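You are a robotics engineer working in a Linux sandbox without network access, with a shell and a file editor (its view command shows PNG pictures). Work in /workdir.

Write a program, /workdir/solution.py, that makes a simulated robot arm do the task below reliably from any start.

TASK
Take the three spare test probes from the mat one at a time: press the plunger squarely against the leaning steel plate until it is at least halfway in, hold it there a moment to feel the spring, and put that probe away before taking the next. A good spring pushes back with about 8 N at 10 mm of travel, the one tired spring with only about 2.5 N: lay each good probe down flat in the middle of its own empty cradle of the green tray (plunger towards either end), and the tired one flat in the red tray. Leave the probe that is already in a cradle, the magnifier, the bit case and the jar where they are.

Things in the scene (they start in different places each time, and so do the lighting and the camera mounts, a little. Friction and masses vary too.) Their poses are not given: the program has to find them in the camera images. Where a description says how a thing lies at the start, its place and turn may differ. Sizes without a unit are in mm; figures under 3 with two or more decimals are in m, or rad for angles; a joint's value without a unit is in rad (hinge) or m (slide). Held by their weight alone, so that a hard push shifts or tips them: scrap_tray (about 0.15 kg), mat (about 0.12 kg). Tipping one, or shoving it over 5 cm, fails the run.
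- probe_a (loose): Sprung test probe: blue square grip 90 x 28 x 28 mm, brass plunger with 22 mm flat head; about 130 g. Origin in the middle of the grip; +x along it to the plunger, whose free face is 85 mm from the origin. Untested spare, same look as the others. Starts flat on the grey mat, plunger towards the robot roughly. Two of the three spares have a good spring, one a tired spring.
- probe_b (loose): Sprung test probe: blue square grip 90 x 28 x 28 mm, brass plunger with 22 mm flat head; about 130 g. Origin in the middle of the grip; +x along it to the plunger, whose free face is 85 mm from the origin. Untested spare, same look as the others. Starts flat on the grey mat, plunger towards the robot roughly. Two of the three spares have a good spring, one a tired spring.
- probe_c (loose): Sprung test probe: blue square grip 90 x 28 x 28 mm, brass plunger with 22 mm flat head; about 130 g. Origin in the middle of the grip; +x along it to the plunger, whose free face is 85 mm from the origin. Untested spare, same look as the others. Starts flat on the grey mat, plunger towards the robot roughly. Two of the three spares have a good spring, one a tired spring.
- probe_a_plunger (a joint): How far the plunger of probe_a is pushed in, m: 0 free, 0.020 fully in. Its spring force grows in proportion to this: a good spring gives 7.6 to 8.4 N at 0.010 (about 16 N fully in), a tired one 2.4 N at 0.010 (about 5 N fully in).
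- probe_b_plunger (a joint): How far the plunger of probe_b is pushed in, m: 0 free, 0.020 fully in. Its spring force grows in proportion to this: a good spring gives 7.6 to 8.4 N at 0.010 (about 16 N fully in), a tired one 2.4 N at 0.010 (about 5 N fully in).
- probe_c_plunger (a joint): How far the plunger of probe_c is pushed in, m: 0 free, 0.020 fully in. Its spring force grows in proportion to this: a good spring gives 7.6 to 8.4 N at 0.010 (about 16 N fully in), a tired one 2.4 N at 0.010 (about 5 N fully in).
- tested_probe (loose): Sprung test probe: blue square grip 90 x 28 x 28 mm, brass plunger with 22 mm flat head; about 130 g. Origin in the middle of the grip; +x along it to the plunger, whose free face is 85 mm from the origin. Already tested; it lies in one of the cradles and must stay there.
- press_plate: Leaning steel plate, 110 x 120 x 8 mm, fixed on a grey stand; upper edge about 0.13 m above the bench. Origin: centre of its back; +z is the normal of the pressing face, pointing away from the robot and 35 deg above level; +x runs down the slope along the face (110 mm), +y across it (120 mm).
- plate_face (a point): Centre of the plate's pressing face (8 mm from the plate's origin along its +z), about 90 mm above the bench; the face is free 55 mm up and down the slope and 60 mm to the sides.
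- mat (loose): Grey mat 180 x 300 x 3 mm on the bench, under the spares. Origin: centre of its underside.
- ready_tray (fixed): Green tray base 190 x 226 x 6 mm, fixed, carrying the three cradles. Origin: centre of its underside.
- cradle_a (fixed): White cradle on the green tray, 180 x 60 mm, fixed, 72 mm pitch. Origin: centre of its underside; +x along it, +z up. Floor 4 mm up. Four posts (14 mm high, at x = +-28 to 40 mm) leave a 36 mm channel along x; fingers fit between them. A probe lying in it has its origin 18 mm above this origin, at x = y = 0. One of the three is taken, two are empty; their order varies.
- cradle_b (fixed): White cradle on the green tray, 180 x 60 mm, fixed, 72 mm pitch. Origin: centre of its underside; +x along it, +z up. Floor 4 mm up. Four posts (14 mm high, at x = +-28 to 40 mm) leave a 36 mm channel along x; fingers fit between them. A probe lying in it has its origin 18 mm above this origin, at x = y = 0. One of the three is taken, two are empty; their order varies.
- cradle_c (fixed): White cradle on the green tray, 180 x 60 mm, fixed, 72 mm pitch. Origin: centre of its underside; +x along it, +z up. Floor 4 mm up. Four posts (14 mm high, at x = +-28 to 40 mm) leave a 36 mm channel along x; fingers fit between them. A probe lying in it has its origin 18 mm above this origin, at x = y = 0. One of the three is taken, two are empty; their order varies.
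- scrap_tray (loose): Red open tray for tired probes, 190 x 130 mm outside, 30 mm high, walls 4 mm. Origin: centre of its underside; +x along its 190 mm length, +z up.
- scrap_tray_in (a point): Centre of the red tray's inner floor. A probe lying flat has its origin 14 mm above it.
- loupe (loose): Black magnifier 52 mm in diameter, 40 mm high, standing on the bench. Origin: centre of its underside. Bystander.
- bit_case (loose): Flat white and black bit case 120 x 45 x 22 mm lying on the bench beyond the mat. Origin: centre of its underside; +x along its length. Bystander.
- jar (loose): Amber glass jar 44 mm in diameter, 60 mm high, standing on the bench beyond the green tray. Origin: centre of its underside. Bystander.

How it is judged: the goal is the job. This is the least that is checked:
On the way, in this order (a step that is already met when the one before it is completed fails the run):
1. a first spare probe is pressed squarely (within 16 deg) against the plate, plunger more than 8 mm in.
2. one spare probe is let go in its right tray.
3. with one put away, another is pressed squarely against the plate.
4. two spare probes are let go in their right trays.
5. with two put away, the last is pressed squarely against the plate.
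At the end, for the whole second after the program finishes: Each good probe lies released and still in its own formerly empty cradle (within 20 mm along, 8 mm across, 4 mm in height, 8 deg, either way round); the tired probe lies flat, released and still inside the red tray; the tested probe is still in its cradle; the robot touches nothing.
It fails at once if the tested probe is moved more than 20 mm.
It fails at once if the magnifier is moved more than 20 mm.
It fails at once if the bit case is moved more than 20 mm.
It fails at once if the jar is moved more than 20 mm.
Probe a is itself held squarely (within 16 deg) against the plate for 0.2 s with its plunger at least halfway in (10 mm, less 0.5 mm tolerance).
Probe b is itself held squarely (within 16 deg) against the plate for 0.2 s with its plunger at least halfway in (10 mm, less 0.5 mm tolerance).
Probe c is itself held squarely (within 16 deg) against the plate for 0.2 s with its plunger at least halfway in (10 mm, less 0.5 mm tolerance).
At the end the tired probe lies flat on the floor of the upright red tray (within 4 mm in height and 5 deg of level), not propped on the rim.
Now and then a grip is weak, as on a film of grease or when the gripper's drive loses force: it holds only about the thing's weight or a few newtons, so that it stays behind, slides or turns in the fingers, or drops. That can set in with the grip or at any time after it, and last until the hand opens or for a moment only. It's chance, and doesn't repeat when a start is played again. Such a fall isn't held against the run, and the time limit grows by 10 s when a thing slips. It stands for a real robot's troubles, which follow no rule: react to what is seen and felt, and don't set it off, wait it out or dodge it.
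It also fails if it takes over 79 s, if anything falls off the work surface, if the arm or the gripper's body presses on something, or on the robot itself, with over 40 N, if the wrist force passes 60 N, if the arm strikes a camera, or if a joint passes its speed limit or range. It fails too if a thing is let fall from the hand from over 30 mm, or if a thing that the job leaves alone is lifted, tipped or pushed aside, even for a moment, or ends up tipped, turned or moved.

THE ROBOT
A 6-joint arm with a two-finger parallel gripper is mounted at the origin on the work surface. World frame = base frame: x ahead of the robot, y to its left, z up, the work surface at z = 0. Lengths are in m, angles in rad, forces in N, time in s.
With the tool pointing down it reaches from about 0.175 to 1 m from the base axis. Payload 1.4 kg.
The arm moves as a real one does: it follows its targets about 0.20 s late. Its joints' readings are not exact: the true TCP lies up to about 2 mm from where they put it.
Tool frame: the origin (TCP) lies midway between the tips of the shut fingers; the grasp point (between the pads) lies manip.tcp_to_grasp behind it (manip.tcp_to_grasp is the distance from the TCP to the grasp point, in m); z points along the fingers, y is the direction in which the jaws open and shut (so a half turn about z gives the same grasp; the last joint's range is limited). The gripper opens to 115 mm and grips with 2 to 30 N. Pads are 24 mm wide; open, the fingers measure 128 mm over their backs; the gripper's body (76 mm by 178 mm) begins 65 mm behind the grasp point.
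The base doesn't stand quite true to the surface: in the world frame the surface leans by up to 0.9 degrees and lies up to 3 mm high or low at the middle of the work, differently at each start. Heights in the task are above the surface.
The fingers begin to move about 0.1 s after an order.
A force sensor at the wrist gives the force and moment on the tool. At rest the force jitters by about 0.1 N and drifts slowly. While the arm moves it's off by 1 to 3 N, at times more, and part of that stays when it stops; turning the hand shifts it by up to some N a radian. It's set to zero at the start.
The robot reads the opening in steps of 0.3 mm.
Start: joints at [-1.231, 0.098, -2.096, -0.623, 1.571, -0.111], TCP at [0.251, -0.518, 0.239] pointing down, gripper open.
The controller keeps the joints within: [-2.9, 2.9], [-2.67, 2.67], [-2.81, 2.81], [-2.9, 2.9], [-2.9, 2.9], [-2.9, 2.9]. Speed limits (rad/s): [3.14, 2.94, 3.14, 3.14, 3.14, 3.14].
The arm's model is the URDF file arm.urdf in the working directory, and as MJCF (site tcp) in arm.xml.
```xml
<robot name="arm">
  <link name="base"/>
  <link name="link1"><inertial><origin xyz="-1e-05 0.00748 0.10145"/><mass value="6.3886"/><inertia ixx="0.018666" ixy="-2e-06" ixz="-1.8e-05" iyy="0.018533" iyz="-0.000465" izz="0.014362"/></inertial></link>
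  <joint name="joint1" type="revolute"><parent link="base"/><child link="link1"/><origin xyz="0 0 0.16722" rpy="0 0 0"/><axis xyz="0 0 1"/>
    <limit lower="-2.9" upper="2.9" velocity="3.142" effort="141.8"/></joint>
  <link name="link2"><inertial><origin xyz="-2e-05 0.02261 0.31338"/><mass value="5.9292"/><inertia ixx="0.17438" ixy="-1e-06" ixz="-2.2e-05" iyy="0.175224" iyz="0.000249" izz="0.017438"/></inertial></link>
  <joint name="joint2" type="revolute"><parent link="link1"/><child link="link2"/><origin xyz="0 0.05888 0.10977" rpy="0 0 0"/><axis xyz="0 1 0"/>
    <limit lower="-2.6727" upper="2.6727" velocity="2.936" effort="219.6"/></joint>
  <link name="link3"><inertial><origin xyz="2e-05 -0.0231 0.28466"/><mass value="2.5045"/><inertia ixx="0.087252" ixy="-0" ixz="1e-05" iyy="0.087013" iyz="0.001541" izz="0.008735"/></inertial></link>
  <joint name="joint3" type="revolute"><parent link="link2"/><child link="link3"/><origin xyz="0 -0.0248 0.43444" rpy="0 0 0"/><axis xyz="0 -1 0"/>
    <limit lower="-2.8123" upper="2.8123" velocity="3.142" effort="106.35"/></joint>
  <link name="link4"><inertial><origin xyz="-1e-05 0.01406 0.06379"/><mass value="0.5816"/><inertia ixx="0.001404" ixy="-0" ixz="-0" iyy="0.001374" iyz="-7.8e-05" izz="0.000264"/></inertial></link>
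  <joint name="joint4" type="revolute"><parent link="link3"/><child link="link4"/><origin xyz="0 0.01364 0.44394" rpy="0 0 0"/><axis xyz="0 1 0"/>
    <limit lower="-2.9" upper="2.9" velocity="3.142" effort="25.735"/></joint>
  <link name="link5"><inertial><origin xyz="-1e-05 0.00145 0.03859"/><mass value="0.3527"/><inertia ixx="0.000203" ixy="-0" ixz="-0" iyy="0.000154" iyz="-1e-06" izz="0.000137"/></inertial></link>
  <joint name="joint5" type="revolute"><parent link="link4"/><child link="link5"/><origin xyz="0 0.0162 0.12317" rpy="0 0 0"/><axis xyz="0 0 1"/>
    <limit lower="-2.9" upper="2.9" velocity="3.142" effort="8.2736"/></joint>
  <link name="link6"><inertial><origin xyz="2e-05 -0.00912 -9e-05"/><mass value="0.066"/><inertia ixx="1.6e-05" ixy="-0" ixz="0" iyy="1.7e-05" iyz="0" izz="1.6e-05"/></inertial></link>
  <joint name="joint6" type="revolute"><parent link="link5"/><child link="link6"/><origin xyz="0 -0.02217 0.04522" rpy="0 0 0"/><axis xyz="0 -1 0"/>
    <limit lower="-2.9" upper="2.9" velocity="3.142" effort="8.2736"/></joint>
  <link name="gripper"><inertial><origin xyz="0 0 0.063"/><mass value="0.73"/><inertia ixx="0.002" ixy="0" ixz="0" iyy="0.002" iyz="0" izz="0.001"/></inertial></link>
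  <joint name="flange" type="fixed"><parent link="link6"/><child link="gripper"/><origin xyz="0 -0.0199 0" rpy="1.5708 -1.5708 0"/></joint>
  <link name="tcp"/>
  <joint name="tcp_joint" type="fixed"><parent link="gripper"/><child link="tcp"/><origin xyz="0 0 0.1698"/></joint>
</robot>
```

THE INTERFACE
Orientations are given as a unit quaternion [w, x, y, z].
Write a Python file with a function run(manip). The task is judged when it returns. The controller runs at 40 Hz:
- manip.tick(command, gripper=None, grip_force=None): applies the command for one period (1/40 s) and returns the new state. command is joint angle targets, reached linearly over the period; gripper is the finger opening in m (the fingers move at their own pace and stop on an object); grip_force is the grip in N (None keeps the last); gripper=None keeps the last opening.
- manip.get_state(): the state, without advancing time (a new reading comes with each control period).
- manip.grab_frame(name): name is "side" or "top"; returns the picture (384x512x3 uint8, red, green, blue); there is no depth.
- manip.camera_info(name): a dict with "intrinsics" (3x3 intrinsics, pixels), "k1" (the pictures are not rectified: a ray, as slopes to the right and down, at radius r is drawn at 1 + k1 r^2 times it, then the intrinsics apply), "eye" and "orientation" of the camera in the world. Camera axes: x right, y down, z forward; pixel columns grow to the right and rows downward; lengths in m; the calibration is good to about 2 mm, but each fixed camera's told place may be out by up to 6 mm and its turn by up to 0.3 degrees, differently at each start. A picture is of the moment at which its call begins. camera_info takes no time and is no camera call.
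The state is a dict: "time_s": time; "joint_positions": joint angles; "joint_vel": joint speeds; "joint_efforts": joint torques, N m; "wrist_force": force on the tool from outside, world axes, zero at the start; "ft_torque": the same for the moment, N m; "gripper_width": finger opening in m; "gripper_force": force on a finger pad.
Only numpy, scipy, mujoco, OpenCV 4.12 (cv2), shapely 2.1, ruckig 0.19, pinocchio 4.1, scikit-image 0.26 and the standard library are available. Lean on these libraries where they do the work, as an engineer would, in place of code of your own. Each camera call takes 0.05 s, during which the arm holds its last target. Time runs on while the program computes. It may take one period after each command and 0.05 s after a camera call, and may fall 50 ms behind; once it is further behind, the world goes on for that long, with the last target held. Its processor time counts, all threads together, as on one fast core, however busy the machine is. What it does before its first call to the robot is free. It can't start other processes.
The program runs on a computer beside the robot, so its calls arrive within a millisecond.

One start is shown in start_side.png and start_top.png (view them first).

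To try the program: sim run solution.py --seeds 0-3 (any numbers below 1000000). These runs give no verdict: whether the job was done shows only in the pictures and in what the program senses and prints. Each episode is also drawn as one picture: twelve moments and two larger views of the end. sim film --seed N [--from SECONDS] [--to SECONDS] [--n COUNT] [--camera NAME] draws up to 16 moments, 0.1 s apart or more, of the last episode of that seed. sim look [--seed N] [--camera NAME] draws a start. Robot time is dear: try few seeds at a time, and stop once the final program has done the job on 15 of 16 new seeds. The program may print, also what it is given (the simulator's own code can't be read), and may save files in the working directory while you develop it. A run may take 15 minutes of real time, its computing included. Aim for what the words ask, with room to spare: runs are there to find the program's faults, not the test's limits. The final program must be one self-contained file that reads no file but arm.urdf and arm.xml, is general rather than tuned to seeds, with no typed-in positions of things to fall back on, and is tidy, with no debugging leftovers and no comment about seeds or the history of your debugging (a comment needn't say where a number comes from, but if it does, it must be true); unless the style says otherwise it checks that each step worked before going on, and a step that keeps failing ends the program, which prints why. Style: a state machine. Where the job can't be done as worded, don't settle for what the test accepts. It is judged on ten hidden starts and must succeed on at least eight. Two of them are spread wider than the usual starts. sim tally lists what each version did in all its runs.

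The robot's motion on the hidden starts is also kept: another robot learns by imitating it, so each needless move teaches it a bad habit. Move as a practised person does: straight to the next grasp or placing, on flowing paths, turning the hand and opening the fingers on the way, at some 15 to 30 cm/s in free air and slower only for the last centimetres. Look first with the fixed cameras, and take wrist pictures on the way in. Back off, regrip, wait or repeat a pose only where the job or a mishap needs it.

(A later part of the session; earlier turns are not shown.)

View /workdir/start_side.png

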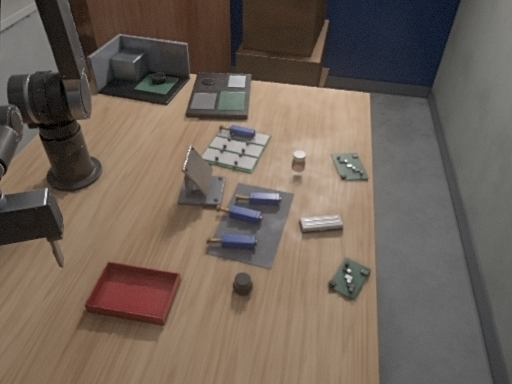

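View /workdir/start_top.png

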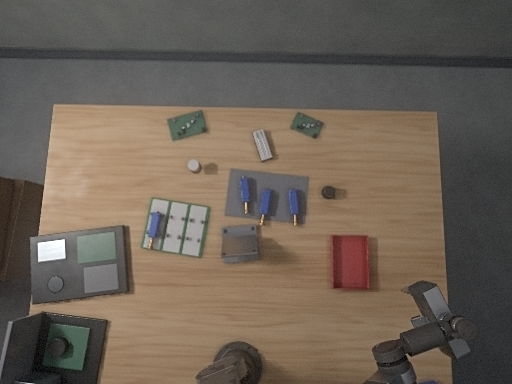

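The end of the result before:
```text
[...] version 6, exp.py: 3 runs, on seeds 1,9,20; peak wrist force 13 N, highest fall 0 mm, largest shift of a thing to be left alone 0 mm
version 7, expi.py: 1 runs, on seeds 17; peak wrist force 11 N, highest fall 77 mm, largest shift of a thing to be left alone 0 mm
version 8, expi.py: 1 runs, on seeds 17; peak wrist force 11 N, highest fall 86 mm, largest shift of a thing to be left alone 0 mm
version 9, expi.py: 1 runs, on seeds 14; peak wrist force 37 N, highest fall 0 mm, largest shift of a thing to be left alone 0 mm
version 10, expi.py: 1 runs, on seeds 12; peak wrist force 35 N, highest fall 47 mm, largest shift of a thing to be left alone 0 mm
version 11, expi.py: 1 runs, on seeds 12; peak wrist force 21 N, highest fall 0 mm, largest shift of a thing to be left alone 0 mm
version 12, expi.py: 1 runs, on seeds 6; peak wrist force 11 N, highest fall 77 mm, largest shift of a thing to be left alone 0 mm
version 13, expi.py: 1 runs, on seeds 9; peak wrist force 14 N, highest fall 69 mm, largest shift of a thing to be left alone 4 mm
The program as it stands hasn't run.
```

```bash
cd /workdir && sed -n 900,995p solution.py; sed -n 1245,1320p solution.py; grep -n "dangled\|along, _, pitch" dev/part3.py
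```

```text
            if not self.arm.can_take(target):
                continue
            hand = upright(*target)
            finger_room = clearance(apply(hand, self.FINGER_POINTS), solids)
            room = min(finger_room, self.palm_room(target), clearance(apply(hand, self.PALM_POINTS), solids))
            onward = max((self.palm_room(self.hand_for(self.in_cradle(y), in_hand)) for y in cradles), default=1.0)
            suits = flip or abs(lean) > 0.3 or (onward > 0.006 and self.arm.can_take(self.facing_plate(-0.02, in_hand)))
            plan = target, NARROW + np.clip(finger_room - 0.0025, 0, 0.027), flip
            if room > 0.005 and suits:
                return plan
            options.append((min(room, 0.005) - 0.002 * abs(lean) - 0.02 * abs(along) - 0.001 * flip, plan))
        merit, plan = max(options, key=lambda option: option[0], default=(-1, None))
        if merit < -0.003:
            raise Failure(f"{self.probe.name} lies where the hand cannot take it")
        return plan

    def travel(self, goal, way_in=UP, opening=None, **timing):
        """One flowing move: out along way_out, across, in along way_in, clear of the plate.

        The fingers go to the given opening once they are clear of where they were.
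        """
        start, points = self.arm.target, self.BARE_HAND
        if self.arm.holding:
            points = np.r_[points, apply(self.in_hand(), self.PROBE_POINTS)]
        plate, outwards = self.scene.boxes("plate", STAND_SOLIDS), self.scene.pose("plate")[:3, 0]
        hanging = max(-apply(upright(0, 0, 0, *start[3:]), points)[:, 2].min() - 0.06, 0)
        height = min(CARRY_HEIGHT + hanging, 0.05 + hanging + np.linalg.norm(goal[:2] - start[:2]))

        def room(poses):
            return clearance(np.vstack([apply(upright(*p), points) for p in poses]), plate)

        def via(end, way, rise):
            return end[:3] + (UP * max(height + rise - end[2], 0) if way is UP else way * 0.05 + UP * rise)

        straight = (0.025, 0.03 if way_in is UP else 0.005)
        wanted, options = min(0.012, room([start + (*self.way_out * straight[0], 0, 0), goal]) - 0.002), []
        for rise, bulge, slant in self.DETOURS:
            vias = [via(start, self.way_out, rise) + outwards * slant, via(goal, way_in, rise)]
            if bulge:
                vias.insert(1, (vias[0] + vias[1]) / 2 + outwards * bulge)
            vias = [v for v in vias if min(np.linalg.norm(v - start[:3]), np.linalg.norm(v - goal[:3])) > 0.005]
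            path = rounded_path(start, vias, goal, straight)
            under_way = path[np.linalg.norm(path[:, :3] - start[:3], axis=1) >= straight[0]]
            options.append((room([*under_way[::5], goal]), path))
            if options[-1][0] >= wanted:
                break
        self.way_out = UP
        poses = timed(max(options, key=lambda option: option[0])[1], **timing)
        if opening:
            clear = min(np.argmax(poses[:, 2] > height - 0.03) + 6, len(poses) // 2)
            self.arm.follow(poses[:clear])
            self.arm.opening, poses = opening, poses[clear:]
        self.arm.follow(poses)
        self.way_out = way_in

    def rise(self, height):
        """Straight out of the present place."""
        goal = self.arm.target.copy()
        goal[:3] += self.way_out * max(height - goal[2], 0.03)
        self.way_out = UP
        self.arm.follow(timed(np.linspace(self.arm.target, goal, 60), arrival=0.2))

    # ------------------------------------------------------------ laying down

    def feel_down(self, floor):
        """Lowers the hand until the probe touches. Returns how far above the floor height that was."""
        arm = self.arm
        target, lowest = arm.target.copy(), np.inf
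        for _ in range(100):
            above = arm.hand()[2, 3] - floor
            if above < 0.03:
                lowest = min(lowest, arm.force(5)[2])
            if arm.force()[2] > lowest + (2.5 if above < 0.006 else 4.0):
                arm.tick(np.r_[target[:2], above + floor, target[3:]])
                return above
            if above < -0.008:
                break
            target[2] -= DT * np.clip(5 * (target[2] - floor), 0.011, 0.04)
            arm.tick(target)
        return above

    def lay_down(self, rest):
        """Lays the held probe down at the pose rest. Returns how far above it touched."""
        arm, in_hand = self.arm, self.in_hand()
        level = self.hand_for(rest, in_hand)
        pitch = np.clip(level[4], np.radians(-9), np.radians(24))
        askew = (pitch - level[4]) * (-1 if self.reversed else 1)
        # What the hand's lean cannot make up for, the probe makes up by pivoting on its lower end.
        end = upright(-PROBE_REACH, 0, -0.011) if askew < 0 else upright(0.045, 0, -0.014)
        stages = [rest @ end @ upright(0, 0, 0, 0, angle) @ inv(end) for angle in np.linspace(askew, 0, 30)]
        arc = np.array([(*(stage @ inv(in_hand))[:3, 3], level[3], pitch) for stage in stages])
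        self.travel(arc[0] + (0, 0, 0.016, 0, 0), arrival=0.04, stop=False)
        if abs(askew) > 0.1:
            arm.grip = LIGHT_GRIP
            arm.follow(timed(np.r_[np.linspace(arm.target, arc[0], 20)[:-1], arc[:-2]], top_speed=0.08))
            pivoted = coordinates(inv(upright(*arc[-1])) @ rest @ self.end_for_end)
            name, (x, y, yaw) = names[row], found[column]
            old_yaw = scene.value(name)[3]
            if name == self.probe.name or distance[row, column] > 0.008 or abs(wrap(yaw - old_yaw, np.pi)) > 0.2:
                scene.add(name, (x, y, old_yaw + wrap(yaw - old_yaw, np.pi)), IN_CRADLE, lies_flat=False)
                shifted.append(name)
        for name in shifted:
            if not self.sight_probe("top", pictures["top"], name):
                raise Failure(f"{name} cannot be made out")
            self.sight_probe("side", pictures["side"], name, free=self.seen_across(name))
            self.orient_probe(pictures, name, bias=0.0)
        for spare in self.spares:
            if spare.name in shifted:
                spare.cradle = None
                spare.put_away = self.lies_right(spare, scene.pose(spare.name))
        self.unchecked = None
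        return self.choose

    def finish(self):
        """Lifts the hand clear and checks on the last probe."""
        if self.arm.target[2] < CARRY_HEIGHT:
            self.rise(0.15)
        self.arm.settle(0.005)
        if not self.check_last_placing():
            return self.resurvey
        print("All three spares are tested and put away.")
        return None


def run(manip):
    try:
        Job(manip).run()
    except Failure as failure:
        print("Stopped:", failure)
478:        along, _, pitch = scene.value("held")
572:        dangled = abs(self.scene.value("held")[2]) > 0.5    # then it may have swept other probes aside
575:        return self.resurvey if dangled else self.search
```

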